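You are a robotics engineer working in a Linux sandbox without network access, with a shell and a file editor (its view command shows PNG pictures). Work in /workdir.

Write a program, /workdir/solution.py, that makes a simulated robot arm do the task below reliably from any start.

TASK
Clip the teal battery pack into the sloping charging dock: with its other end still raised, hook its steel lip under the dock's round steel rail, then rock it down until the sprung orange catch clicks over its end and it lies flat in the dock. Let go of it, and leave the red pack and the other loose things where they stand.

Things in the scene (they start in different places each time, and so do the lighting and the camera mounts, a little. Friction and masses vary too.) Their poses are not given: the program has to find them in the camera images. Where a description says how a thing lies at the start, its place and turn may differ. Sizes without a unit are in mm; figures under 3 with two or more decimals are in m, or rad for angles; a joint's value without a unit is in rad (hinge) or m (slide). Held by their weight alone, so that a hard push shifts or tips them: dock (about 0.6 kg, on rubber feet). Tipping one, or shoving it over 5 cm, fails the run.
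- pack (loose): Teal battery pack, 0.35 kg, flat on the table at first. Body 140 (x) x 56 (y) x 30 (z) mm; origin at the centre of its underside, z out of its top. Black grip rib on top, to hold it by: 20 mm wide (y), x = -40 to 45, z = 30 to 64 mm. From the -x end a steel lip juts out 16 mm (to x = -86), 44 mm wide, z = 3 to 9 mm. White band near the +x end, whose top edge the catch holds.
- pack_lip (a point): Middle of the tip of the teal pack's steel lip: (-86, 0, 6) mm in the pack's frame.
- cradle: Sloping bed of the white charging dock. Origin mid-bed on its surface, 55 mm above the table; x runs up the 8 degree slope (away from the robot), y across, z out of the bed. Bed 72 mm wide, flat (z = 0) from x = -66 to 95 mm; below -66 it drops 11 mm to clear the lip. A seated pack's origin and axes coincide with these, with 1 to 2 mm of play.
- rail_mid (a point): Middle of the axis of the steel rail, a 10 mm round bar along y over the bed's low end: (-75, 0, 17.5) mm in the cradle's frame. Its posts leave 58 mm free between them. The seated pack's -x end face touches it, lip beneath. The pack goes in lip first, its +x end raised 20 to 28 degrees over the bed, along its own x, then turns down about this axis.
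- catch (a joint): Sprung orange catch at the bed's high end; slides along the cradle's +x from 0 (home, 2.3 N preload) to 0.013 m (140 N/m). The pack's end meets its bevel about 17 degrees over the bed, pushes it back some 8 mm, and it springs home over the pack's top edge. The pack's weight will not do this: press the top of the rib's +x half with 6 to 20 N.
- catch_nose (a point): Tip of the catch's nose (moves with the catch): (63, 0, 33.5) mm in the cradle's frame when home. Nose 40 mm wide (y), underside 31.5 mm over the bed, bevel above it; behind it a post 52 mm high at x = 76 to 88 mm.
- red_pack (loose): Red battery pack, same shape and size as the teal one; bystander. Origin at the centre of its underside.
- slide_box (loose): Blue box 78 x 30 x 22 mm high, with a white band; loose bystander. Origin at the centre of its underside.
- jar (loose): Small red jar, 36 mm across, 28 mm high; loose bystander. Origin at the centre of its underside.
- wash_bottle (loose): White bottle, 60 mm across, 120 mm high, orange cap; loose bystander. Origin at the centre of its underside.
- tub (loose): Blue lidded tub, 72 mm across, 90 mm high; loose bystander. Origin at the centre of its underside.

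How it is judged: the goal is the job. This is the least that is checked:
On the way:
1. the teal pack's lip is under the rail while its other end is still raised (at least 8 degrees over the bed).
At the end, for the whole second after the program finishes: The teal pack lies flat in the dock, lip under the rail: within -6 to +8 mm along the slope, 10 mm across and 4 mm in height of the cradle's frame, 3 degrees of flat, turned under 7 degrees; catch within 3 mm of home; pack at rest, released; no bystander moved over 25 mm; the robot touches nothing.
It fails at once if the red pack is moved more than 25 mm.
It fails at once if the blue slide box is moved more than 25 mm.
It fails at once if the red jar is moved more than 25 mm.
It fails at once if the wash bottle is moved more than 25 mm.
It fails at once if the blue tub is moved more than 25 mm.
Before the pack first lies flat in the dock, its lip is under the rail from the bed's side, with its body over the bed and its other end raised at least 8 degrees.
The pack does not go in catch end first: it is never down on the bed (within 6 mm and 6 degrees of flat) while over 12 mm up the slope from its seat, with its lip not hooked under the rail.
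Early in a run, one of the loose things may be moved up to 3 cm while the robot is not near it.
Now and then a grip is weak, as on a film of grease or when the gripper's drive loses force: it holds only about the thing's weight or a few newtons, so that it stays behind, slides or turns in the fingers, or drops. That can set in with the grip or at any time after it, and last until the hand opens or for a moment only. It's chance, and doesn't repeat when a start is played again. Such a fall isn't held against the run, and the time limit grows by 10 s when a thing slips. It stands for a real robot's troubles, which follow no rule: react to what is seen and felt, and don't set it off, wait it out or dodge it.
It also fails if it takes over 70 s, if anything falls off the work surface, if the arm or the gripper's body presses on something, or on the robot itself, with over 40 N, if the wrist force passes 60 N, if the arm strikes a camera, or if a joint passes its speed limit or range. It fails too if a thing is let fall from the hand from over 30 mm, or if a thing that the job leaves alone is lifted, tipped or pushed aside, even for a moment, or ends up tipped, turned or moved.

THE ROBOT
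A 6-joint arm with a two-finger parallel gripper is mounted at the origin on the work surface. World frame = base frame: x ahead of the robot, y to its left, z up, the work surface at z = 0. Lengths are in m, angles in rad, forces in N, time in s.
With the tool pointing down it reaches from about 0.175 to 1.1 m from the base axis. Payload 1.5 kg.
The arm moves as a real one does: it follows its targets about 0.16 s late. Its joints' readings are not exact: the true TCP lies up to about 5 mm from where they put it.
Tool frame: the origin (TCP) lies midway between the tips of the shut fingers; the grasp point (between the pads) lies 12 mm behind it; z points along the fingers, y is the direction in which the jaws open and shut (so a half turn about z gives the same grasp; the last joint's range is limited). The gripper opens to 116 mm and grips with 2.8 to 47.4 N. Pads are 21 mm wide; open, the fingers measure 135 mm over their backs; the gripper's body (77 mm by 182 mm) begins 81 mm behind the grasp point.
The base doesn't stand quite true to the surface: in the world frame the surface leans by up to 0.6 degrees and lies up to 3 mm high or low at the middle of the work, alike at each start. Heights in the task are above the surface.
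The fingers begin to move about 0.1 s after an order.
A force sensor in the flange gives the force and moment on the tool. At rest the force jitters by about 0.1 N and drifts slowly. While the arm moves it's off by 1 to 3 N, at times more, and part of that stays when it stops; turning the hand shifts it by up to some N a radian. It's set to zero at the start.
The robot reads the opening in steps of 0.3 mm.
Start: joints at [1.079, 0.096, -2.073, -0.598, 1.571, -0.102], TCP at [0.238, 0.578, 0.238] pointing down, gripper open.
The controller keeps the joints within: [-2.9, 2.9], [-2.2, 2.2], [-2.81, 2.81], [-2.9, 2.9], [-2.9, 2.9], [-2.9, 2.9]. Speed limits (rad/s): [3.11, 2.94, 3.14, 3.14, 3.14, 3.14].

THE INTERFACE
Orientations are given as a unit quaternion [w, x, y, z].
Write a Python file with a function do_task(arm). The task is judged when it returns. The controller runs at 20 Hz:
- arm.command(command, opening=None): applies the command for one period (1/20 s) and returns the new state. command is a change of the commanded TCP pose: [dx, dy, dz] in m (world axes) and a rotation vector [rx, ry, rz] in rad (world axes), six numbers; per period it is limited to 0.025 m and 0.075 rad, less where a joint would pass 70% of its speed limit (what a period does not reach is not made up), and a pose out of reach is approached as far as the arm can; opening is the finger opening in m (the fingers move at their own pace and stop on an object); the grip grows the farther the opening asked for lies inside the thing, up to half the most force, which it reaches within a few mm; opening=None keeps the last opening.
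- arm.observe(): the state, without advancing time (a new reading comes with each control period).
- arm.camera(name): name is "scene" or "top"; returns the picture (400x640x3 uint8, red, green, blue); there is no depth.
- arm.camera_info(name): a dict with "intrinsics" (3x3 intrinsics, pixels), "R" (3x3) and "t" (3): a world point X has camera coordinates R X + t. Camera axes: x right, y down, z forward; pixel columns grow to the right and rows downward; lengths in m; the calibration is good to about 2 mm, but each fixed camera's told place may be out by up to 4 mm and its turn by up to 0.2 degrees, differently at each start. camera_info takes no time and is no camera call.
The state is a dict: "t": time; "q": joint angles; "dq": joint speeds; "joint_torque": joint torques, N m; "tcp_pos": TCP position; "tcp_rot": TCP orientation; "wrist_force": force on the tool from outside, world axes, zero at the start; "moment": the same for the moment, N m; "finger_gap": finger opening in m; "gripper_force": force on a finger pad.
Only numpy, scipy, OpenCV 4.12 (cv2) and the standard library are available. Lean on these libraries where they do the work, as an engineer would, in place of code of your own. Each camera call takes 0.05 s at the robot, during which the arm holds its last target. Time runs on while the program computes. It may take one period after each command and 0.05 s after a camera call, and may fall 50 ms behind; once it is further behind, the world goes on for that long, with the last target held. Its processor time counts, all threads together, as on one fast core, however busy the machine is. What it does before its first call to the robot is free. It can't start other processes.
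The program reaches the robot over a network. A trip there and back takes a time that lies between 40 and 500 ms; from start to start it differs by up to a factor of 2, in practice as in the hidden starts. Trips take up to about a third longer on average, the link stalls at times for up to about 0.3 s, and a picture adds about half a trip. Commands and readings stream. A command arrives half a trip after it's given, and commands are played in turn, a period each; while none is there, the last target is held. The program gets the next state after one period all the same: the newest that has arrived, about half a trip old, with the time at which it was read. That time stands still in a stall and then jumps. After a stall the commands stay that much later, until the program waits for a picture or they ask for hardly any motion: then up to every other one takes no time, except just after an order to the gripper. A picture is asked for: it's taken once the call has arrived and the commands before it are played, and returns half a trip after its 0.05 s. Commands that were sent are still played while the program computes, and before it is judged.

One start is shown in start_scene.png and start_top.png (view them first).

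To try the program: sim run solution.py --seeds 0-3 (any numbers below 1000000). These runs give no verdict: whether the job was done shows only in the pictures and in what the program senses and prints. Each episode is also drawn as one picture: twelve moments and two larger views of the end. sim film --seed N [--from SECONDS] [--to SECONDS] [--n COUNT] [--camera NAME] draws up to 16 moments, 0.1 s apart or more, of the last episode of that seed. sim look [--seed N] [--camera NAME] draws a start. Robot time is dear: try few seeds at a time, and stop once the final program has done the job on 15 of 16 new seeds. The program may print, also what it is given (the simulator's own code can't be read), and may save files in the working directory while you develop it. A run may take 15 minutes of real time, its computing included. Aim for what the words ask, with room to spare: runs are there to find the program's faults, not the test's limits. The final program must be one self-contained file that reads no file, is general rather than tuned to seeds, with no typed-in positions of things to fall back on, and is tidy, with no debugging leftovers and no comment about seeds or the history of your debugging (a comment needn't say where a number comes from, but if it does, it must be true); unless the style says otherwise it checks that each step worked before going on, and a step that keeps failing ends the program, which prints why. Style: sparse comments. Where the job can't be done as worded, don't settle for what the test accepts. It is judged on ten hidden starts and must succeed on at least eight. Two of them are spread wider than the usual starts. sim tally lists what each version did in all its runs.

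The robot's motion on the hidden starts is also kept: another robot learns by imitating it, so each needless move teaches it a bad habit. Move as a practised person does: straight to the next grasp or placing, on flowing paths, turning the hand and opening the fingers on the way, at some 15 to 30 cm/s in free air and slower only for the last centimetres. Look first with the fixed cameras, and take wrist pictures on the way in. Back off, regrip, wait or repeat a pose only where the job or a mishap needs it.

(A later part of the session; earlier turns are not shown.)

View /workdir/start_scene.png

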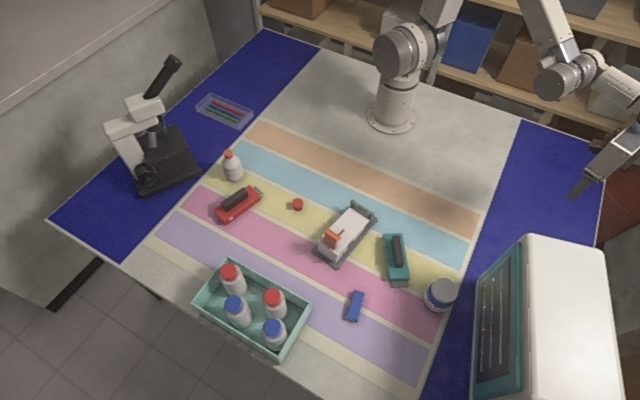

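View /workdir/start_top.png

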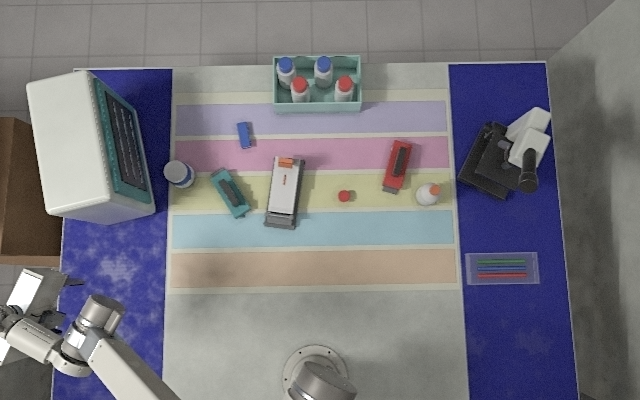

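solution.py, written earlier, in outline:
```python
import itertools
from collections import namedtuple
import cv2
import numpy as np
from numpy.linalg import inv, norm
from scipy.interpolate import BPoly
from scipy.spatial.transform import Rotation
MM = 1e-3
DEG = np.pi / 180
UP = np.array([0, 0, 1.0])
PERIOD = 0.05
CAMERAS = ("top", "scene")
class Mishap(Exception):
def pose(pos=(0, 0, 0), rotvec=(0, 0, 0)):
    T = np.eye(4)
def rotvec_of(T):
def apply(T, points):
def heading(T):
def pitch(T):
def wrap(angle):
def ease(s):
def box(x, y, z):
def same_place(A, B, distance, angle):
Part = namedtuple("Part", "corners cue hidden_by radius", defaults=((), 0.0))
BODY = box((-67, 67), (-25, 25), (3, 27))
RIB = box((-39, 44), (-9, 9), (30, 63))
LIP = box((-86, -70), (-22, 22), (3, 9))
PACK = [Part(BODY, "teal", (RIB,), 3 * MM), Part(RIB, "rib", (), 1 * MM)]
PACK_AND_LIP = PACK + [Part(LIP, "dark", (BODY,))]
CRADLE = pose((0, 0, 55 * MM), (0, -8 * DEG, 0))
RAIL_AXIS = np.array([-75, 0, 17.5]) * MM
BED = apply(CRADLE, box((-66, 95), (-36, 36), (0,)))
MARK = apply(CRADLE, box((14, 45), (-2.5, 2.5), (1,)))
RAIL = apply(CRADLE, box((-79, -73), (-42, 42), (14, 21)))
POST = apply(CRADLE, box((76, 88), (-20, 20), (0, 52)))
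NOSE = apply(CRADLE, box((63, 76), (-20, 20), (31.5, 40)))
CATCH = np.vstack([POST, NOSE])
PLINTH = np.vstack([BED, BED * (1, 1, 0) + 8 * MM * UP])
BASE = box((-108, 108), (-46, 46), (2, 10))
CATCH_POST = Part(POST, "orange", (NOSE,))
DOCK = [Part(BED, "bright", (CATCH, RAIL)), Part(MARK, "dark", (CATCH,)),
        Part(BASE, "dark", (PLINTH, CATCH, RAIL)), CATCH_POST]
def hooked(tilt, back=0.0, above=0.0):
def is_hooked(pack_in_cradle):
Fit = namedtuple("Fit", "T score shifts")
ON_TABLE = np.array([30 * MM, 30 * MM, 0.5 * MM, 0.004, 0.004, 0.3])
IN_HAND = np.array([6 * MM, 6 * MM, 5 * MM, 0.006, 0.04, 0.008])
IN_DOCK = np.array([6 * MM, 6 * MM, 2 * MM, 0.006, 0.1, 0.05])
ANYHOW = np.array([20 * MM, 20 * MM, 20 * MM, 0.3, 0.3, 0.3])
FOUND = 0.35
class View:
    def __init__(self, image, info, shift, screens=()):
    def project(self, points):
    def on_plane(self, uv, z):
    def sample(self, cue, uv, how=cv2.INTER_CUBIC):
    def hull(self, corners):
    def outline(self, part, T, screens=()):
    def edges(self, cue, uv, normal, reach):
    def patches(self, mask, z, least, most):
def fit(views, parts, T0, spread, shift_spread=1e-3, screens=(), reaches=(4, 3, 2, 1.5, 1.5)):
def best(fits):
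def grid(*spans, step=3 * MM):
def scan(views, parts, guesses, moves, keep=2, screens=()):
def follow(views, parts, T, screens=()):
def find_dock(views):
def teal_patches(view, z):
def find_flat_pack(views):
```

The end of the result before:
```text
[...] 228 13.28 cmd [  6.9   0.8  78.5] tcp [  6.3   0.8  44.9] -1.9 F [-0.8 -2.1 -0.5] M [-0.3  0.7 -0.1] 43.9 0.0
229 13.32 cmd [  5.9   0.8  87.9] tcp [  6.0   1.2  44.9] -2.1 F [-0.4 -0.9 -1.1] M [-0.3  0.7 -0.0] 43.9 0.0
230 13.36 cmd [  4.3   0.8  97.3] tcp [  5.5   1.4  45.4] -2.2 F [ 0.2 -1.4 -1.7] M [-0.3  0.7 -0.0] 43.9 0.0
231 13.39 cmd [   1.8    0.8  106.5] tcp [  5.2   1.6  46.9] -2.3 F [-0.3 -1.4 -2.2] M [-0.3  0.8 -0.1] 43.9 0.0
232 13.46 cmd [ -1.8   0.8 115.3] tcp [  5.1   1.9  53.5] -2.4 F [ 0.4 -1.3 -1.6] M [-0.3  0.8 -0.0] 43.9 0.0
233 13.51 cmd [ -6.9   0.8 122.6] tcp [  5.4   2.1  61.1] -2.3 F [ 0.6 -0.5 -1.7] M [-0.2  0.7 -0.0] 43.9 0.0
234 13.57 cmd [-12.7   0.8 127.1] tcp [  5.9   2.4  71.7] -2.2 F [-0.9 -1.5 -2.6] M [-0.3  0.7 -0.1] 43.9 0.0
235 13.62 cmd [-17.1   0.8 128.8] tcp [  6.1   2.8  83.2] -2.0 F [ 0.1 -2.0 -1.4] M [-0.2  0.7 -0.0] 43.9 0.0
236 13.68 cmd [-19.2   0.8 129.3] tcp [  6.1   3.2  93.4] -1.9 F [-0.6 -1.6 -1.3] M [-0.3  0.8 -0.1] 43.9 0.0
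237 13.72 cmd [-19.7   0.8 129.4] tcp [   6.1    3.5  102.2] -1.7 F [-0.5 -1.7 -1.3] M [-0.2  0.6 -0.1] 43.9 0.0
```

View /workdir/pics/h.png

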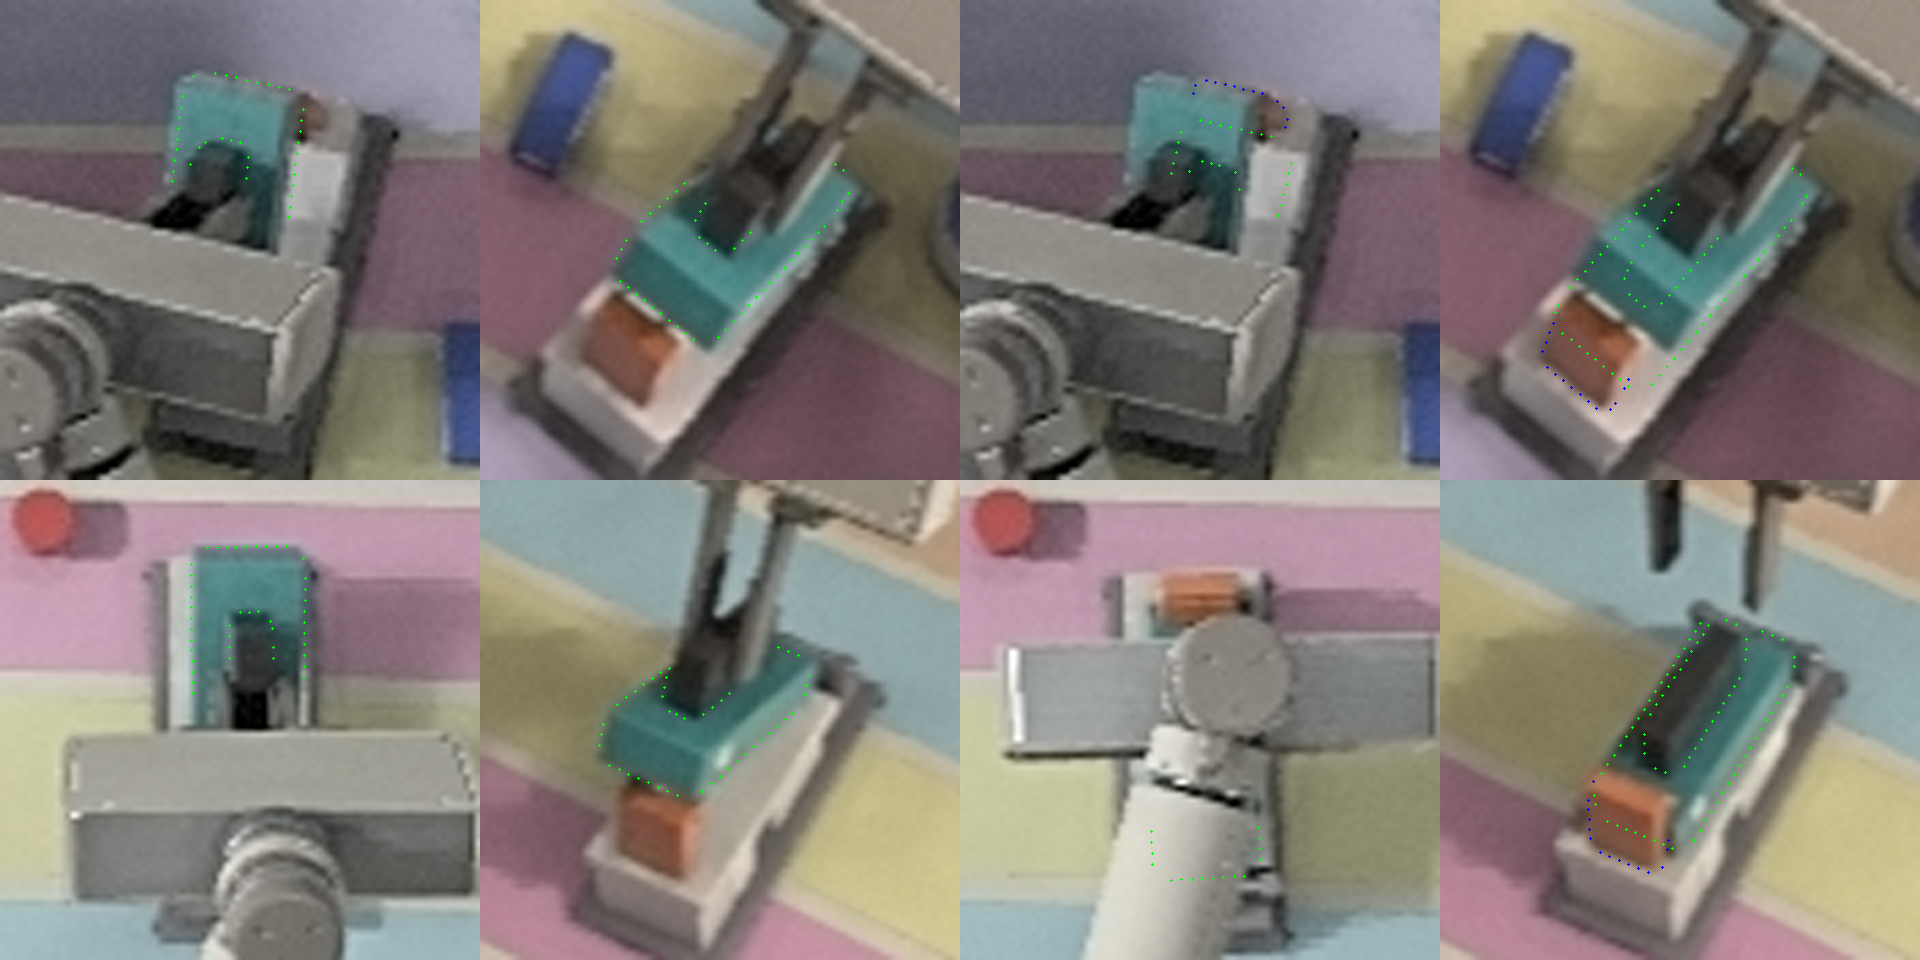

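```bash
cd /workdir; cat > kin.py <<'E'
import pickle,glob,sys
from solution import *
from scipy.optimize import least_squares
np.set_printoptions(precision=4,suppress=True,linewidth=200)
def H(s):
    w,x,y,z=s["tcp_rot"]; return pose(s["tcp_pos"],Rotation.from_quat([x,y,z,w]).as_rotvec())
def fk(q,p):
    Y=np.array([0,1.,0])
    T=pose((0,0,p[0]),q[0]*UP)@pose((p[1],p[2],0),q[1]*Y)@pose((p[3],0,p[4]),-q[2]*Y)@pose((p[5],0,p[6]),q[3]*Y)
    return T@pose((p[7],0,p[8]),(q[4]-np.pi/2)*UP*p[11].round())@pose((p[9],0,0),(q[5],0,0))@pose((p[10],0,0),(0,np.pi/2,0))@pose(rotvec=np.pi*UP)
if __name__=="__main__":
    S=[s for f in glob.glob("logs/*.pkl") for _,_,s in pickle.load(open(f,"rb"))[0][::8]]
    for sg in(1,-1):
        def r(p):
            p=np.r_[p,sg]
            return np.concatenate([np.r_[(fk(s["q"],p)-H(s))[:3,3],.1*rotvec_of(inv(H(s))@fk(s["q"],p))] for s in S]+[1e-5*p])
        o=least_squares(r,np.array([.2,0,.06,0,.4,0,.4,0,.1,0,.2]));print(sg,o.x,np.abs(o.fun).max()); print(fk(S[0]["q"],np.r_[o.x,sg]),H(S[0]))
E
python3 kin.py
```

```text
1 [ 0.287   0.      0.0639  0.      0.4728 -0.      0.4937 -0.      0.1685  0.1207  0.1207] 1e-05
[[ 0.38    0.925  -0.0007  0.2373]
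 [ 0.925  -0.38   -0.0014  0.5777]
 [-0.0016 -0.0002 -1.      0.2377]
 [ 0.      0.      0.      1.    ]] [[ 0.38    0.925  -0.0007  0.2373]
 [ 0.925  -0.38   -0.0014  0.5777]
 [-0.0016 -0.0002 -1.      0.2377]
 [ 0.      0.      0.      1.    ]]
-1 [ 0.2773 -0.0311  0.0639 -0.0039  0.4689 -0.0082  0.4937  0.4741  0.198   0.0283 -0.2686] 0.052322612180308196
[[ 0.38    0.925  -0.0007  0.2367]
 [ 0.925  -0.38   -0.0014  0.5765]
 [-0.0016 -0.0002 -1.      0.2386]
 [ 0.      0.      0.      1.    ]] [[ 0.38    0.925  -0.0007  0.2373]
 [ 0.925  -0.38   -0.0014  0.5777]
 [-0.0016 -0.0002 -1.      0.2377]
 [ 0.      0.      0.      1.    ]]
```

```bash
cd /workdir; cat > jt.py <<'E'
from kin import *
P=np.array([0.287,0,0.0639,0,0.4728,0,0.4937,0,0.1685,0.1207,0.1207,1])
def ik(T,q):
    return least_squares(lambda q:np.r_[(fk(q,P)-T)[:3,3],rotvec_of(inv(T)@fk(q,P))],q).x
log,pics,marks,notes=pickle.load(open(sys.argv[1],"rb"))
T=H(pics[0][3]); q=log[0][2]["q"]; Qc=[]
for c,o,s in log:
    T=T.copy(); T[:3,:3]=pose(rotvec=c[3:])[:3,:3]@T[:3,:3]; T[:3,3]+=c[:3]; q=ik(T,q); Qc.append(q)
Qc=np.array(Qc); Q=np.array([s["q"] for _,_,s in log]); t=np.array([s["t"] for _,_,s in log])
a,b=int(sys.argv[2]),int(sys.argv[3]); D=int(sys.argv[4])
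ims=[]
for j in range(6):
    im=np.full((400,900,3),255,np.uint8); y0=min(Qc[a-D:b-D,j].min(),Q[a:b,j].min()); y1=max(Qc[a-D:b-D,j].max(),Q[a:b,j].max())
    for arr,col,xx in((Qc[a-D:b-D,j],(255,0,0),np.arange(a,b)),(Q[a:b,j],(0,0,255),(t[a:b]-t[a+5])/.05+a+5)):
        cv2.polylines(im,[np.c_[(xx-a)/(b-a)*900,390-(arr-y0)/(y1-y0)*380].astype(np.int32)],False,col,1)
    cv2.putText(im,"q%d range %.4f"%(j+1,y1-y0),(10,20),0,.7,0); ims.append(im)
cv2.imwrite("pics/j.png",np.vstack([np.hstack(ims[i:i+2]) for i in(0,2,4)]))
for i in range(a,b,3): print(i,(1e3*(Q[i]-Qc[i-D])).round(1),(1e3*(Qc[i-D]-Qc[i-D-1])).round(1),log[i][2]["joint_torque"].round(1))
E
python3 jt.py logs/13822_6834.pkl 147 230 7
```

View /workdir/pics/j.png

```text
147 [ 0.9  5.9 -0.9 -7.8 -0.1  1.1] [ 0.3  8.4  0.2 -8.3 -0.2  0.3] [ 9.4 -8.   7.7 -5.3 -0.3  0.5]
150 [ 0.9 -1.2 -1.2 -0.7 -0.1  1.1] [ 0.   0.5  0.  -0.5 -0.   0. ] [ 9.5 -7.9  8.5 -5.3 -0.3  0.5]
153 [ 1.   0.3 -1.1 -2.5 -0.3  1.1] [0. 0. 0. 0. 0. 0.] [ 9.7 -4.2  8.9 -5.2 -0.3  0.4]
156 [ 1.4  0.3 -0.6  0.7 -2.3  1.3] [ 0.2  2.6 -0.3 -1.7 -0.4 -0.2] [  9.4 -10.2   6.9  -3.   -0.3  -0.3]
159 [  0.5   1.1   0.4 -10.6   0.3   1.2] [ 0.2 -0.2 -1.1  5.9 -2.  -1.7] [ 3.7 -4.  -1.1 -2.2 -0.3 -0.5]
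162 [ 3.7  1.1 -1.4 -1.8  0.   0.7] [-1.5  3.1 -3.9 -6.8  0.7 -1.3] [-11.6  -7.6   1.6  -5.9   0.1  -0.5]
165 [ 4.7  0.8 -2.6 -2.1 -1.4  0.7] [-1.6  2.4 -3.9 -6.1  0.8 -1.4] [-10.3  -9.2   2.6  -5.4   0.8  -0.5]
168 [ 2.6 -0.2 -1.1 -1.2 -0.9  1. ] [-0.9  1.4 -2.2 -3.4  0.4 -0.8] [-9.2 -8.6  1.8 -5.3  0.9 -0.5]
171 [ 1.4 -0.8 -0.4 -0.8 -0.6  1.1] [-0.5  0.8 -1.2 -1.9  0.3 -0.5] [-9.2 -8.5  1.8 -5.3  0.9 -0.5]
174 [ 0.9 -0.9 -0.3 -1.2 -0.3  1. ] [-0.2  0.2 -0.4 -0.6  0.1 -0.1] [-9.6 -7.8  1.4 -5.3  0.9 -0.5]
177 [ 0.8 -0.9 -0.3 -1.8 -0.   1. ] [-0.2  0.3 -0.5 -0.8  0.1 -0.2] [-9.8 -7.5  0.9 -5.1  0.8 -0.5]
180 [ 0.9 -1.1  0.3 -2.2  0.3  1.2] [-0.2  0.3 -0.5 -0.8  0.1 -0.2] [-9.9 -6.9 -0.1 -4.8  0.7 -0.5]
183 [ 0.8 -1.1  0.6 -3.1  0.6  1.2] [-0.2  0.3 -0.5 -0.8  0.1 -0.2] [-10.   -6.   -1.4  -4.1   0.5  -0.6]
186 [ 0.9 -1.3  0.8 -2.9  0.5  1.2] [-0.2  0.3 -0.5 -0.8  0.1 -0.2] [-9.4 -6.9 -1.8 -3.5  0.3 -0.6]
189 [ 0.7 -0.8  0.6 -3.3  1.   1.2] [ 0.6 -1.2  1.   3.5 -0.7  0.3] [ -2.4 -28.4   3.7   0.7  -0.8  -0.4]
192 [-5.1  7.  -9.5 -6.   1.3 -1.3] [ 2.8 -5.8  5.1 18.9 -4.1  1. ] [ 12.9 -45.2  17.4  -0.9  -0.6   0.3]
195 [ -8.   10.  -14.1 -21.1   4.7  -2.3] [ 3.2 -6.6  5.9 26.  -6.   0.6] [ 10.8 -38.2  17.6  -0.8  -0.5   0.5]
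198 [ -6.9   6.5 -12.3 -13.9   3.   -2.1] [ 3.9 -6.6  8.3 32.1 -7.4  1.1] [ 10.5 -34.5  18.2  -0.3  -0.5   0.5]
201 [ -7.9   6.6 -14.7 -22.3   4.   -2.5] [ 4.1 -5.2 10.  34.6 -7.9  1.5] [ 10.7 -33.5  19.8  -1.6  -0.2   0.4]
204 [ -8.    5.6 -15.3 -23.4   5.2  -2.8] [ 3.9 -3.1 11.  34.1 -7.7  1.8] [  9.9 -32.2  18.4  -0.7  -0.4   0.5]
207 [ -7.1   3.8 -14.  -17.7   4.2  -2.8] [ 3.5 -1.  11.  31.  -6.9  1.9] [  9.4 -32.2  18.5  -0.8  -0.5   0.5]
210 [ -7.8   2.7 -17.1 -25.2   5.8  -3.7] [ 2.8  0.5  9.8 25.8 -5.6  1.8] [  9.3 -31.5  18.2  -0.9  -0.5   0.5]
213 [ -6.6  -0.1 -13.3 -15.    3.6  -3. ] [ 1.9  1.   7.4 18.5 -4.   1.4] [  9.3 -19.9  17.7  -0.4  -0.6   0.5]
216 [ -6.2  -2.9 -10.7 -14.3   3.2  -2.9] [ 1.   0.8  3.8  9.3 -2.   0.7] [  9.1 -12.7  15.1  -0.1  -0.6   0.5]
219 [-5.6 -4.  -8.1 -8.4  1.7 -2.5] [ 0.   0.4  0.  -0.3 -0.   0. ] [ 9.5 -8.2 16.6  0.2 -0.6  0.5]
222 [-5.3 -4.5 -7.7 -2.   0.9 -1.8] [ 0.   0.2  0.  -0.2 -0.   0. ] [ 10.6 -11.   18.6  -1.   -0.5   0.5]
225 [-3.2 -2.5 -5.4 -0.9  0.5 -0.6] [-0.  -1.1 -0.   1.1  0.  -0. ] [  9.7 -16.5  18.7  -0.8  -0.5   0.5]
228 [-0.8 -0.5 -2.1 -0.5  0.4  0. ] [-0.  -0.2 -0.   0.2  0.  -0. ] [  9.1 -35.2  17.9  -0.6  -0.5   0.5]
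```

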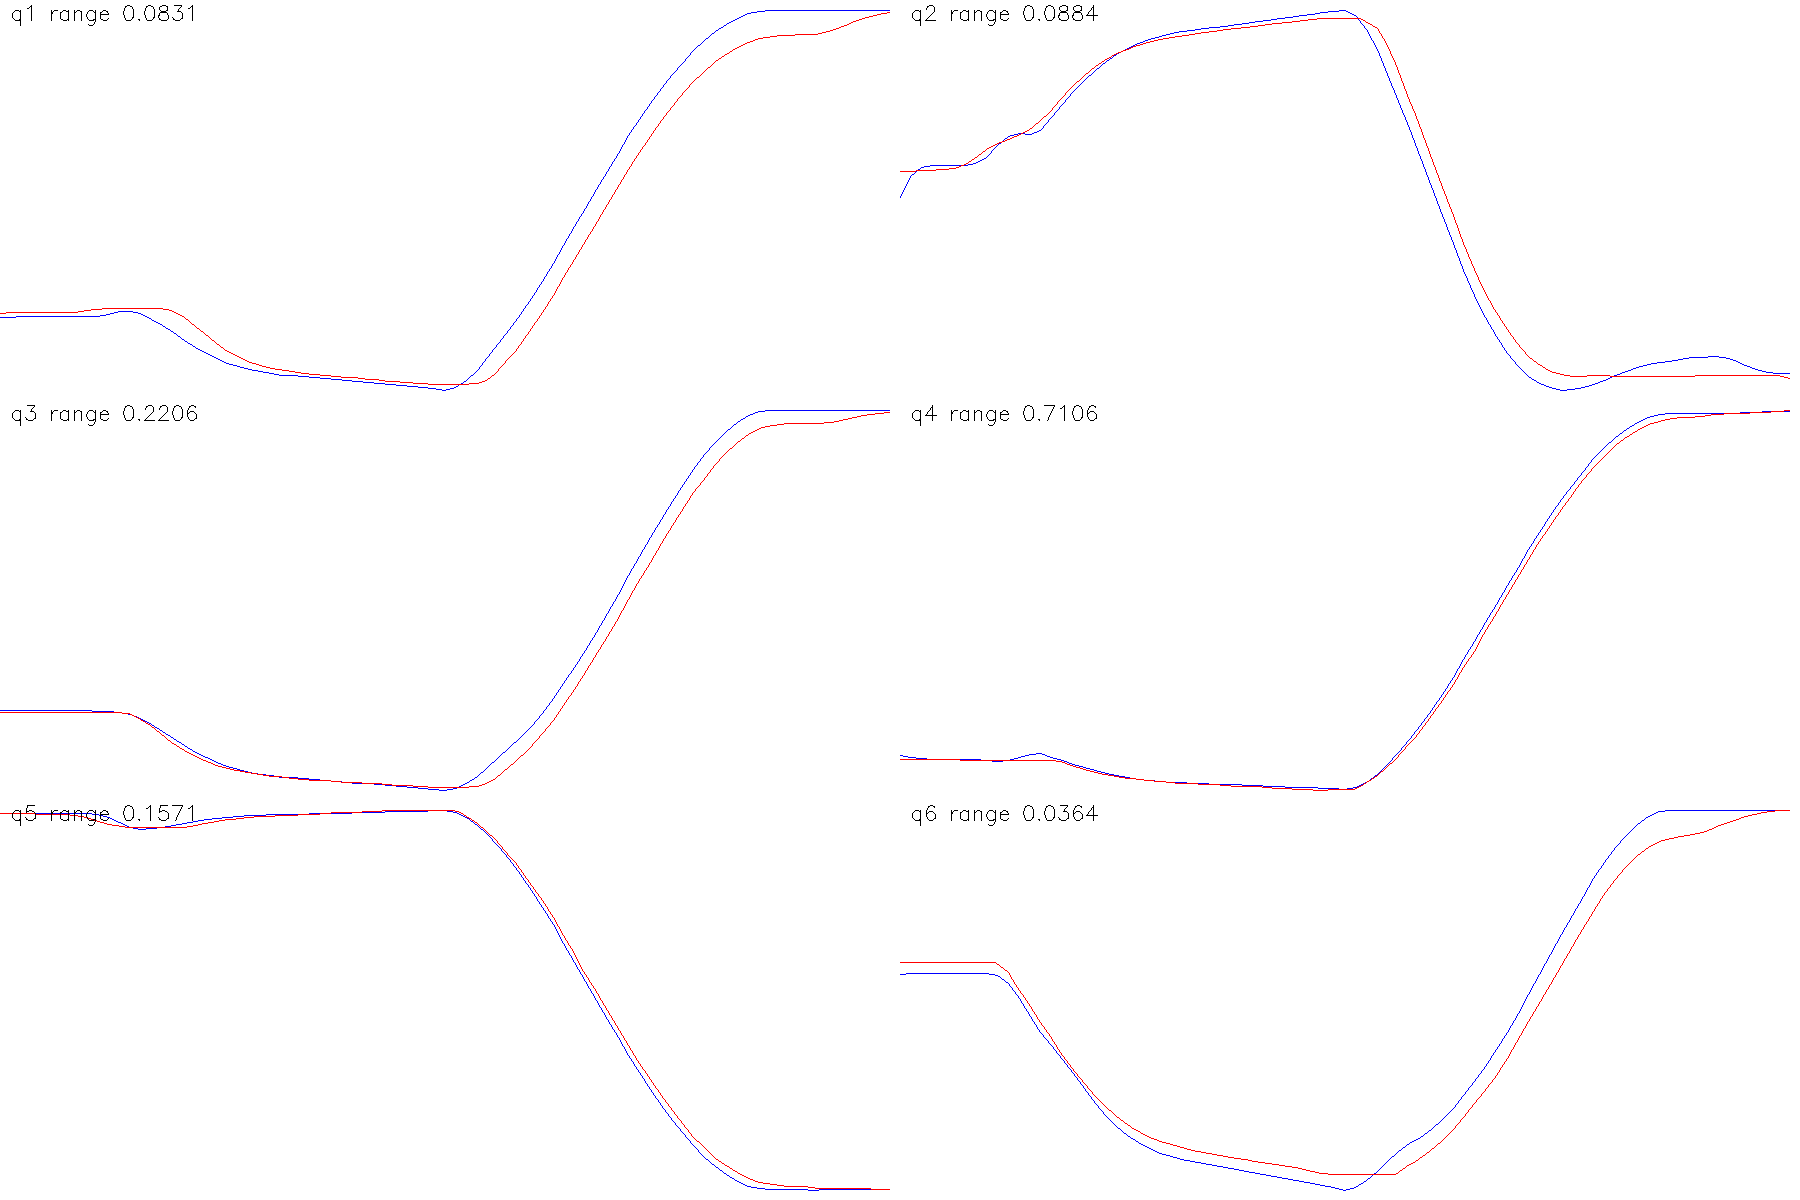

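```bash
cd /workdir; cat > ident.py <<'E'

from scipy.optimize import least_squares
def do_task(arm):
    R=Robot(arm); R.look(["top"])
    G=pose((0.5,0.0,0.22))@pose(rotvec=(0,-8*DEG,0))
    at=lambda a,b: G@hooked(a,b)@GRIPS[0]
    R.move(at(TILT,0.03),via=[(0.27,0.2,0.28)]); R.wait(1.0)
    for n in (30,60):
        R.move(at(TILT,0),speed=0.02); R.wait(0.3)
        for k in range(1,n+1): R.step(at(TILT*(1-ease(k/n)),0))
        R.wait(1.2)
        R.move(at(TILT,0.03),speed=0.1,spin=0.5); R.wait(1.2)
E
cat solution.py ident.py wrap.py > t.py; sim run t.py --seeds 5 | tee o.txt; python3 jt.py $(grep -o 'logs/.*pkl' o.txt) 55 375 6
```

```text
seed 5: ran (21.79 s)
  peaks (forces smoothed over 0.04 s; joint_speed as a share of its limit): {'wrist_N': 1.34, 'joint_speed': 0.2}
  printed:
    logs/13926_8497.pkl
seed 5 drawn, picture: /workdir/pics/film_18_5.png
1 run
55 [ 29.2 -42.2 -16.1  35.6  -4.4   3.7] [-22.1  29.   10.3 -26.6   3.2  -3.8] [-11.4  32.   29.   -4.4   0.6  -0.5]
58 [ 27.4 -45.2 -21.6  29.8  -6.9   8.2] [-20.5  30.5  15.7 -18.7   6.1  -9. ] [-9.5 20.8 27.2 -4.2  0.7 -0.5]
61 [ 17.3 -31.2 -18.6  15.8  -8.3  11.1] [-9.5 14.8 10.1 -4.5  4.6 -7.3] [  0.3 -12.9  18.8  -4.1   0.7  -0.5]
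64 [  4.9 -10.8  -6.1   4.7  -3.3   4.4] [0. 0. 0. 0. 0. 0.] [-5.2  0.6 20.6 -4.2  0.7 -0.5]
67 [ 3.3 -6.4 -3.   1.1 -1.3  1.8] [0. 0. 0. 0. 0. 0.] [-9.6 11.9 23.2 -4.3  0.6 -0.5]
70 [ 2.9 -4.  -1.5  0.1 -0.8  1.3] [0. 0. 0. 0. 0. 0.] [-9.8 11.6 23.  -4.3  0.6 -0.5]
73 [ 2.  -1.9 -0.4 -0.4 -0.6  1.2] [0. 0. 0. 0. 0. 0.] [-9.5 11.1 23.  -4.3  0.6 -0.5]
76 [ 1.5 -1.   0.  -0.6 -0.6  1.1] [0. 0. 0. 0. 0. 0.] [-9.5 11.3 23.1 -4.3  0.6 -0.5]
79 [ 1.2 -0.7  0.2 -0.7 -0.6  1.1] [0. 0. 0. 0. 0. 0.] [-9.5 11.4 23.1 -4.3  0.6 -0.5]
82 [ 1.1 -0.6  0.3 -0.8 -0.5  1.1] [0. 0. 0. 0. 0. 0.] [-9.6 11.4 23.  -4.3  0.6 -0.5]
85 [ 1.1 -0.2  0.9 -0.8 -0.5  1.1] [-0.1 -0.3 -0.5 -0.2  0.  -0.1] [-9.8  7.3 20.7 -4.3  0.6 -0.5]
88 [ 1.2  2.6  5.6 -0.7 -0.6  1.2] [-0.4 -1.2 -2.  -0.8  0.2 -0.3] [ -9.7 -11.    9.6  -4.3   0.6  -0.5]
91 [ 1.2  4.7  7.7 -0.6 -0.6  1.2] [-0.4 -1.3 -2.1 -0.8  0.2 -0.3] [ -9.5 -19.    6.4  -4.3   0.6  -0.5]
94 [ 1.3  2.2  3.4 -0.4 -0.6  1.3] [-0.4 -1.3 -2.1 -0.8  0.2 -0.3] [ -9.7 -15.1   8.6  -4.3   0.6  -0.5]
97 [ 1.3  0.6  1.9 -0.5 -0.6  1.3] [-0.4 -1.3 -2.1 -0.8  0.2 -0.3] [ -9.7 -14.8   8.   -4.3   0.6  -0.5]
100 [ 1.3  0.1  1.6 -0.5 -0.6  1.3] [-0.4 -1.3 -2.1 -0.8  0.2 -0.3] [ -9.7 -15.    7.9  -4.3   0.6  -0.5]
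103 [ 1.3 -0.   1.3 -0.5 -0.6  1.3] [-0.4 -1.3 -2.1 -0.8  0.2 -0.3] [ -9.7 -14.9   7.9  -4.3   0.6  -0.5]
106 [ 1.3 -0.1  1.2 -0.5 -0.6  1.3] [-0.4 -1.3 -2.1 -0.8  0.2 -0.3] [ -9.7 -14.7   7.8  -4.3   0.6  -0.5]
109 [ 1.4 -0.1  1.2 -0.5 -0.6  1.3] [-0.4 -1.3 -2.1 -0.7  0.2 -0.3] [ -9.7 -14.5   7.8  -4.3   0.6  -0.5]
112 [ 1.4  0.1  1.5 -0.3 -0.7  1.4] [-0.4 -1.3 -2.1 -0.7  0.2 -0.4] [ -9.6 -14.3   7.8  -4.3   0.7  -0.5]
115 [ 1.7  0.8  2.5  0.  -0.8  1.6] [-0.4 -1.3 -2.  -0.7  0.2 -0.3] [ -9.5 -13.6   8.1  -4.3   0.6  -0.5]
118 [ 1.4 -0.2  1.  -0.4 -0.7  1.4] [-0.1 -0.3 -0.5 -0.2  0.1 -0.1] [ -9.4 -12.5   8.7  -4.3   0.6  -0.5]
121 [ 1.2 -0.5  0.5 -0.7 -0.6  1.2] [0. 0. 0. 0. 0. 0.] [ -9.6 -13.4   8.1  -4.3   0.6  -0.5]
124 [ 1.2 -0.5  0.5 -0.7 -0.6  1.2] [0. 0. 0. 0. 0. 0.] [ -9.3 -13.4   8.5  -4.    0.6  -0.5]
127 [ 0.5 -0.6 -2.5 -6.5  0.6  1.1] [ 0.5  0.1  2.3  6.1 -0.9  0.1] [ -3.7 -12.1  20.1   0.2  -0.2  -0.4]
130 [ -3.   -1.7 -10.3  -8.1   1.5   0.4] [ 1.4  0.6  6.1 16.  -2.3  0.3] [ 9.7 -3.5 28.7 -0.7 -0.5 -0.2]
133 [ -6.3  -6.  -11.1 -17.4   2.9  -0.9] [ 2.   1.9  9.2 22.7 -3.3  0.5] [11.  16.7 24.8 -0.4 -0.5  0.2]
136 [ -6.2  -8.7  -9.4 -13.3   2.4  -1.8] [ 2.3  3.7 11.3 26.3 -3.8  0.7] [10.1 17.1 25.8 -0.5 -0.5  0.5]
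139 [ -7.8 -13.2 -18.7 -33.    5.3  -2.5] [ 2.3  5.5 12.5 27.4 -3.9  0.9] [ 9.9 15.8 25.7 -0.6 -0.5  0.5]
142 [ -6.3 -10.5 -10.9 -15.8   2.9  -2. ] [ 2.1  6.8 12.6 26.2 -3.6  1. ] [ 9.7 13.9 25.2 -0.7 -0.6  0.5]
145 [ -6.3 -11.  -10.8 -15.5   2.9  -2.2] [ 1.8  7.2 11.7 23.3 -3.1  1. ] [ 9.6 11.5 24.7 -0.7 -0.6  0.5]
148 [ -6.4 -12.  -11.8 -17.4   3.2  -2.4] [ 1.4  6.5  9.6 18.7 -2.5  0.9] [ 9.5  8.9 24.1 -0.8 -0.6  0.5]
151 [ -6.5 -13.6 -13.5 -20.9   3.5  -2.3] [ 0.9  4.7  6.6 12.4 -1.6  0.6] [10.5  8.5 23.9 -0.8 -0.6  0.5]
154 [-2.9 -6.2 -4.9 -8.1  1.4 -0.5] [ 0.3  1.8  2.4  4.6 -0.6  0.2] [ 9.3  3.2 22.2 -0.9 -0.6  0.5]
157 [-0.4 -2.7 -1.6 -2.6  0.4  0.2] [0. 0. 0. 0. 0. 0.] [ 9.3  6.2 23.9 -0.8 -0.6  0.5]
160 [ 0.6 -2.  -1.  -1.   0.1  0.6] [0. 0. 0. 0. 0. 0.] [ 9.5  7.6 24.4 -0.8 -0.6  0.5]
163 [ 0.9 -1.5 -0.3 -0.6  0.   0.7] [0. 0. 0. 0. 0. 0.] [ 9.6  7.5 24.2 -0.8 -0.6  0.5]
166 [ 0.9 -1.2 -0.1 -0.5 -0.   0.8] [0. 0. 0. 0. 0. 0.] [ 9.6  7.5 24.2 -0.8 -0.6  0.5]
169 [ 0.9 -1.1  0.  -0.4 -0.1  0.9] [0. 0. 0. 0. 0. 0.] [ 9.6  7.5 24.3 -0.8 -0.6  0.5]
172 [ 0.9 -1.1  0.1 -0.4 -0.1  0.9] [0. 0. 0. 0. 0. 0.] [ 9.6  7.5 24.3 -0.8 -0.6  0.5]
175 [ 0.9 -1.1  0.1 -0.4 -0.1  0.9] [0. 0. 0. 0. 0. 0.] [ 9.6  7.6 24.3 -0.8 -0.6  0.5]
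178 [ 0.9 -1.1  0.1 -0.4 -0.1  0.9] [0. 0. 0. 0. 0. 0.] [ 9.6  7.6 24.3 -0.8 -0.6  0.5]
181 [ 1.   1.1 -0.3 -1.1 -0.2  0.9] [-0.  -1.8  0.9  1.6  0.1 -0. ] [ 9.5 -1.7 24.2 -0.8 -0.5  0.5]
184 [ 3.5 18.8 14.6 33.4 -5.9  2.6] [ -1.3  -7.7  -8.8 -20.1   2.8  -0.8] [  5.6 -34.7  15.2  -4.7   0.2   0.3]
187 [  8.2  24.4  40.8  75.1 -11.3   5.2] [ -1.6  -6.2 -11.5 -27.6   3.5  -0.8] [ -4.5 -22.4   2.6  -4.3   0.6  -0.2]
190 [ 12.3  15.2  39.2  78.4 -11.3   5.6] [ -1.8  -4.4 -11.7 -30.1   3.8  -0.7] [-11.1 -16.5   7.8  -4.7   0.6  -0.5]
193 [ 13.1  10.2  38.8  84.7 -12.1   5.2] [ -1.8  -2.4 -11.3 -31.7   4.   -0.5] [-10.1 -15.5   7.8  -4.7   0.6  -0.5]
196 [ 13.6   5.5  39.   93.2 -13.3   4.6] [ -1.9  -0.6 -10.5 -32.4   4.1  -0.2] [-10.  -14.4   7.9  -4.7   0.6  -0.5]
199 [ 13.3   1.6  33.3  86.2 -12.8   3.9] [ -1.8   0.4  -8.6 -30.3   4.    0.1] [ -9.9 -14.6   8.2  -4.6   0.6  -0.5]
202 [11.2  5.9 18.5 46.4 -9.   3.3] [-0.4 -2.8 -0.3 -3.4  1.1  0.1] [ -8.9 -20.4  11.2  -3.9   0.6  -0.4]
205 [ 7.9  4.3  7.6 10.7 -3.4  2.7] [0. 0. 0. 0. 0. 0.] [-10.  -15.6   9.1  -4.    0.6  -0.5]
208 [ 4.3  0.3  4.1  2.4 -1.5  2. ] [0. 0. 0. 0. 0. 0.] [ -9.3 -14.1   8.2  -4.2   0.6  -0.5]
211 [ 2.4 -0.2  2.1  0.6 -1.   1.6] [0. 0. 0. 0. 0. 0.] [ -9.3 -15.6   8.5  -4.3   0.6  -0.5]
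214 [ 1.3 -0.3  1.  -0.2 -0.7  1.4] [0. 0. 0. 0. 0. 0.] [ -9.4 -15.7   8.3  -4.3   0.6  -0.5]
217 [ 1.1 -0.4  0.7 -0.5 -0.6  1.3] [0. 0. 0. 0. 0. 0.] [ -9.5 -15.7   8.3  -4.3   0.6  -0.5]
220 [ 1.1 -0.5  0.5 -0.7 -0.6  1.2] [0. 0. 0. 0. 0. 0.] [ -9.6 -15.7   8.3  -4.3   0.6  -0.5]
223 [ 1.1 -0.5  0.4 -0.7 -0.6  1.1] [0. 0. 0. 0. 0. 0.] [ -9.6 -15.7   8.3  -4.3   0.6  -0.5]
226 [ 1.1 -0.5  0.4 -0.8 -0.6  1.1] [0. 0. 0. 0. 0. 0.] [ -9.6 -15.7   8.3  -4.3   0.6  -0.5]
229 [ 1.1 -0.5  0.3 -0.8 -0.6  1.1] [-0.  -0.1 -0.1 -0.   0.  -0. ] [-10.  -16.4   7.8  -4.3   0.7  -0.5]
232 [ 1.6 -0.   1.2 -0.6 -0.7  1.2] [-0.3 -1.  -1.6 -0.6  0.1 -0.2] [-11.4 -17.1   7.3  -4.3   0.6  -0.5]
235 [ 1.4  0.5  2.  -0.2 -0.6  1.4] [-0.4 -1.3 -2.1 -0.8  0.2 -0.3] [ -9.5 -16.    7.9  -4.3   0.6  -0.5]
238 [ 1.2  0.   1.3 -0.4 -0.6  1.3] [-0.4 -1.3 -2.1 -0.8  0.2 -0.3] [ -9.6 -15.5   8.   -4.3   0.6  -0.5]
241 [ 1.3  0.3  1.8 -0.2 -0.7  1.4] [-0.4 -1.3 -2.1 -0.8  0.2 -0.3] [ -9.7 -15.4   7.9  -4.3   0.7  -0.5]
244 [ 1.3  0.1  1.5 -0.4 -0.6  1.3] [-0.4 -1.3 -2.1 -0.8  0.2 -0.3] [ -9.7 -15.2   7.9  -4.3   0.6  -0.5]
247 [ 1.5  0.4  1.8 -0.2 -0.7  1.4] [-0.4 -1.3 -2.1 -0.8  0.2 -0.3] [ -9.6 -15.    7.9  -4.3   0.6  -0.5]
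250 [ 1.5  0.6  2.2 -0.1 -0.7  1.5] [-0.4 -1.3 -2.1 -0.8  0.2 -0.3] [ -9.7 -14.8   7.8  -4.3   0.6  -0.5]
253 [ 1.5  0.4  1.8 -0.2 -0.7  1.4] [-0.4 -1.3 -2.1 -0.7  0.2 -0.3] [ -9.7 -14.6   7.8  -4.3   0.6  -0.5]
256 [ 1.4  0.1  1.5 -0.3 -0.7  1.4] [-0.4 -1.3 -2.1 -0.7  0.2 -0.4] [ -9.7 -14.4   7.8  -4.3   0.7  -0.5]
259 [ 1.5  0.4  1.9 -0.2 -0.7  1.4] [-0.4 -1.3 -2.1 -0.7  0.2 -0.4] [ -9.6 -13.9   7.9  -4.3   0.7  -0.5]
262 [ 1.5  0.1  1.4 -0.2 -0.7  1.4] [-0.2 -0.7 -1.  -0.4  0.1 -0.2] [ -9.4 -12.5   8.7  -4.3   0.6  -0.5]
265 [ 1.3 -0.5  0.5 -0.6 -0.6  1.3] [0. 0. 0. 0. 0. 0.] [ -9.5 -13.2   8.2  -4.3   0.6  -0.5]
268 [ 1.2 -0.5  0.5 -0.7 -0.6  1.2] [0. 0. 0. 0. 0. 0.] [ -9.5 -13.4   8.   -4.3   0.6  -0.5]
271 [ 1.2 -0.5  0.3 -1.3 -0.5  1.2] [ 0.   0.   0.2  0.5 -0.1  0. ] [ -9.1 -13.5   8.8  -3.8   0.6  -0.5]
274 [ 0.5 -0.6 -2.5 -8.3  0.6  1.1] [ 0.3  0.   1.3  3.5 -0.5  0.1] [ -5.9 -13.   15.8  -0.2  -0.   -0.4]
277 [-0.9 -0.9 -7.7 -6.   1.3  0.8] [ 0.5  0.1  2.3  6.1 -0.9  0.1] [  0.2 -11.   26.4  -0.8  -0.5  -0.3]
280 [-3.  -1.7 -5.4 -6.   0.8  0.4] [ 0.7  0.3  3.2  8.4 -1.2  0.2] [10.1 -5.7 23.7 -0.7 -0.5 -0.1]
283 [-3.7 -3.3 -4.1 -9.7  1.1 -0.2] [ 0.9  0.6  4.  10.2 -1.5  0.2] [10.8  3.9 23.4 -0.7 -0.5  0.2]
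286 [-1.5 -5.5 -3.3 -8.7  0.9 -0.1] [ 1.   1.   4.7 11.6 -1.7  0.3] [ 9.6 17.2 24.1 -0.6 -0.5  0.5]
289 [-0.2 -4.2 -3.5 -9.3  0.9  0.3] [ 1.1  1.5  5.3 12.6 -1.8  0.3] [ 9.6 13.6 24.3 -0.7 -0.5  0.5]
292 [ 0.3 -2.7 -3.8 -9.8  1.   0.6] [ 1.1  1.9  5.7 13.3 -1.9  0.4] [ 9.8 12.9 24.5 -0.7 -0.5  0.5]
295 [ 0.5 -2.1 -3.  -7.9  0.7  0.7] [ 1.1  2.4  6.1 13.6 -2.   0.4] [ 9.8 13.  24.5 -0.7 -0.5  0.5]
298 [ -2.2  -8.5 -17.5 -39.9   5.3  -0.3] [ 1.1  2.8  6.3 13.7 -1.9  0.5] [ 9.8 13.  24.5 -0.7 -0.5  0.5]
301 [  0.   -3.6  -5.4 -14.1   1.7   0.5] [ 1.1  3.2  6.3 13.5 -1.9  0.5] [ 9.4  9.2 22.5 -0.9 -0.5  0.5]
304 [ -0.8  -6.8 -11.1 -22.9   2.8   0.2] [ 1.   3.4  6.3 13.  -1.8  0.5] [ 9.9 13.5 25.9 -0.7 -0.5  0.5]
307 [ -0.7  -7.  -10.5 -21.8   2.7   0.1] [ 1.   3.6  6.1 12.4 -1.7  0.5] [ 9.8 11.5 24.7 -0.7 -0.5  0.5]
310 [ -0.6  -7.   -9.7 -20.8   2.6   0.1] [ 0.9  3.6  5.8 11.5 -1.5  0.5] [ 9.7 10.6 24.5 -0.7 -0.5  0.5]
313 [ -0.6  -7.5 -10.1 -20.9   2.6   0. ] [ 0.8  3.5  5.3 10.4 -1.4  0.5] [ 9.7 10.  24.6 -0.8 -0.6  0.5]
316 [ -0.3  -6.6  -8.3 -17.    2.1   0.2] [ 0.7  3.2  4.7  9.1 -1.2  0.4] [ 9.6  9.3 24.5 -0.8 -0.6  0.5]
319 [ -0.3  -7.   -8.6 -17.4   2.1   0.1] [ 0.5  2.8  4.   7.6 -1.   0.4] [ 9.6  8.6 24.4 -0.8 -0.6  0.5]
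322 [  0.1  -5.2  -5.8 -11.9   1.4   0.4] [ 0.4  2.2  3.1  5.9 -0.8  0.3] [ 9.6  7.9 24.2 -0.8 -0.6  0.5]
325 [ 0.3 -4.4 -4.6 -9.6  1.1  0.5] [ 0.3  1.6  2.1  4.  -0.5  0.2] [ 9.6  7.2 24.  -0.8 -0.6  0.5]
328 [ 0.4 -3.6 -3.4 -7.3  0.8  0.6] [ 0.1  0.8  1.   1.9 -0.2  0.1] [ 9.6  6.8 23.9 -0.8 -0.5  0.5]
331 [ 0.8 -1.5 -0.5 -1.8  0.1  0.8] [0. 0. 0. 0. 0. 0.] [ 9.6  6.7 23.9 -0.8 -0.6  0.5]
334 [ 0.9 -1.3 -0.1 -0.6 -0.   0.9] [0. 0. 0. 0. 0. 0.] [ 9.6  7.5 24.3 -0.8 -0.6  0.5]
337 [ 0.9 -1.3 -0.  -0.4 -0.1  0.9] [0. 0. 0. 0. 0. 0.] [ 9.6  7.8 24.3 -0.8 -0.6  0.5]
340 [ 0.9 -1.3  0.1 -0.4 -0.1  0.9] [0. 0. 0. 0. 0. 0.] [ 9.6  8.3 24.3 -0.8 -0.6  0.5]
343 [ 0.9 -1.3  0.1 -0.4 -0.1  0.9] [0. 0. 0. 0. 0. 0.] [ 9.6  8.7 24.3 -0.8 -0.6  0.5]
346 [ 0.9 -1.3  0.1 -0.4 -0.1  0.9] [0. 0. 0. 0. 0. 0.] [ 9.6  9.2 24.3 -0.8 -0.5  0.5]
349 [ 0.9 -1.3  0.1 -0.4 -0.1  0.9] [0. 0. 0. 0. 0. 0.] [ 9.6  9.6 24.3 -0.8 -0.5  0.5]
352 [ 0.9 -1.3  0.1 -0.4 -0.1  0.9] [0. 0. 0. 0. 0. 0.] [ 9.6 10.  24.3 -0.8 -0.6  0.5]
355 [ 0.9 -0.9  0.1 -1.1 -0.1  0.9] [ 0.  -0.4  0.3  0.7  0.   0. ] [ 9.  -5.7 24.1 -0.5 -0.5  0.5]
358 [ 2.1  7.6  4.9  6.  -2.2  1.7] [ -0.9  -6.7  -5.1 -11.8   2.   -0.6] [  1.5 -36.1   4.9  -5.8   0.6   0.1]
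361 [ 6.5 11.8 20.8 26.6 -5.   4.4] [ -1.6  -6.9 -11.2 -26.3   3.4  -0.9] [ -8.4 -18.6   4.3  -4.5   0.6  -0.5]
364 [ 8.9  5.8 14.  16.  -3.5  4.1] [ -1.7  -5.  -11.8 -29.4   3.7  -0.7] [-10.5 -16.2   7.9  -4.7   0.6  -0.5]
367 [ 9.2  5.  14.2 17.8 -3.8  4.1] [ -1.8  -3.1 -11.5 -31.2   3.9  -0.5] [-10.  -15.1   7.8  -4.7   0.6  -0.5]
370 [ 9.2  4.1 14.1 18.9 -4.   4. ] [ -1.9  -1.1 -10.8 -32.3   4.   -0.3] [ -9.9 -14.3   7.9  -4.6   0.6  -0.5]
373 [10.2  3.2 18.5 35.6 -6.2  3.9] [ -1.9   0.3  -9.4 -31.7   4.1  -0. ] [ -9.8 -15.3   8.6  -4.5   0.6  -0.5]
```

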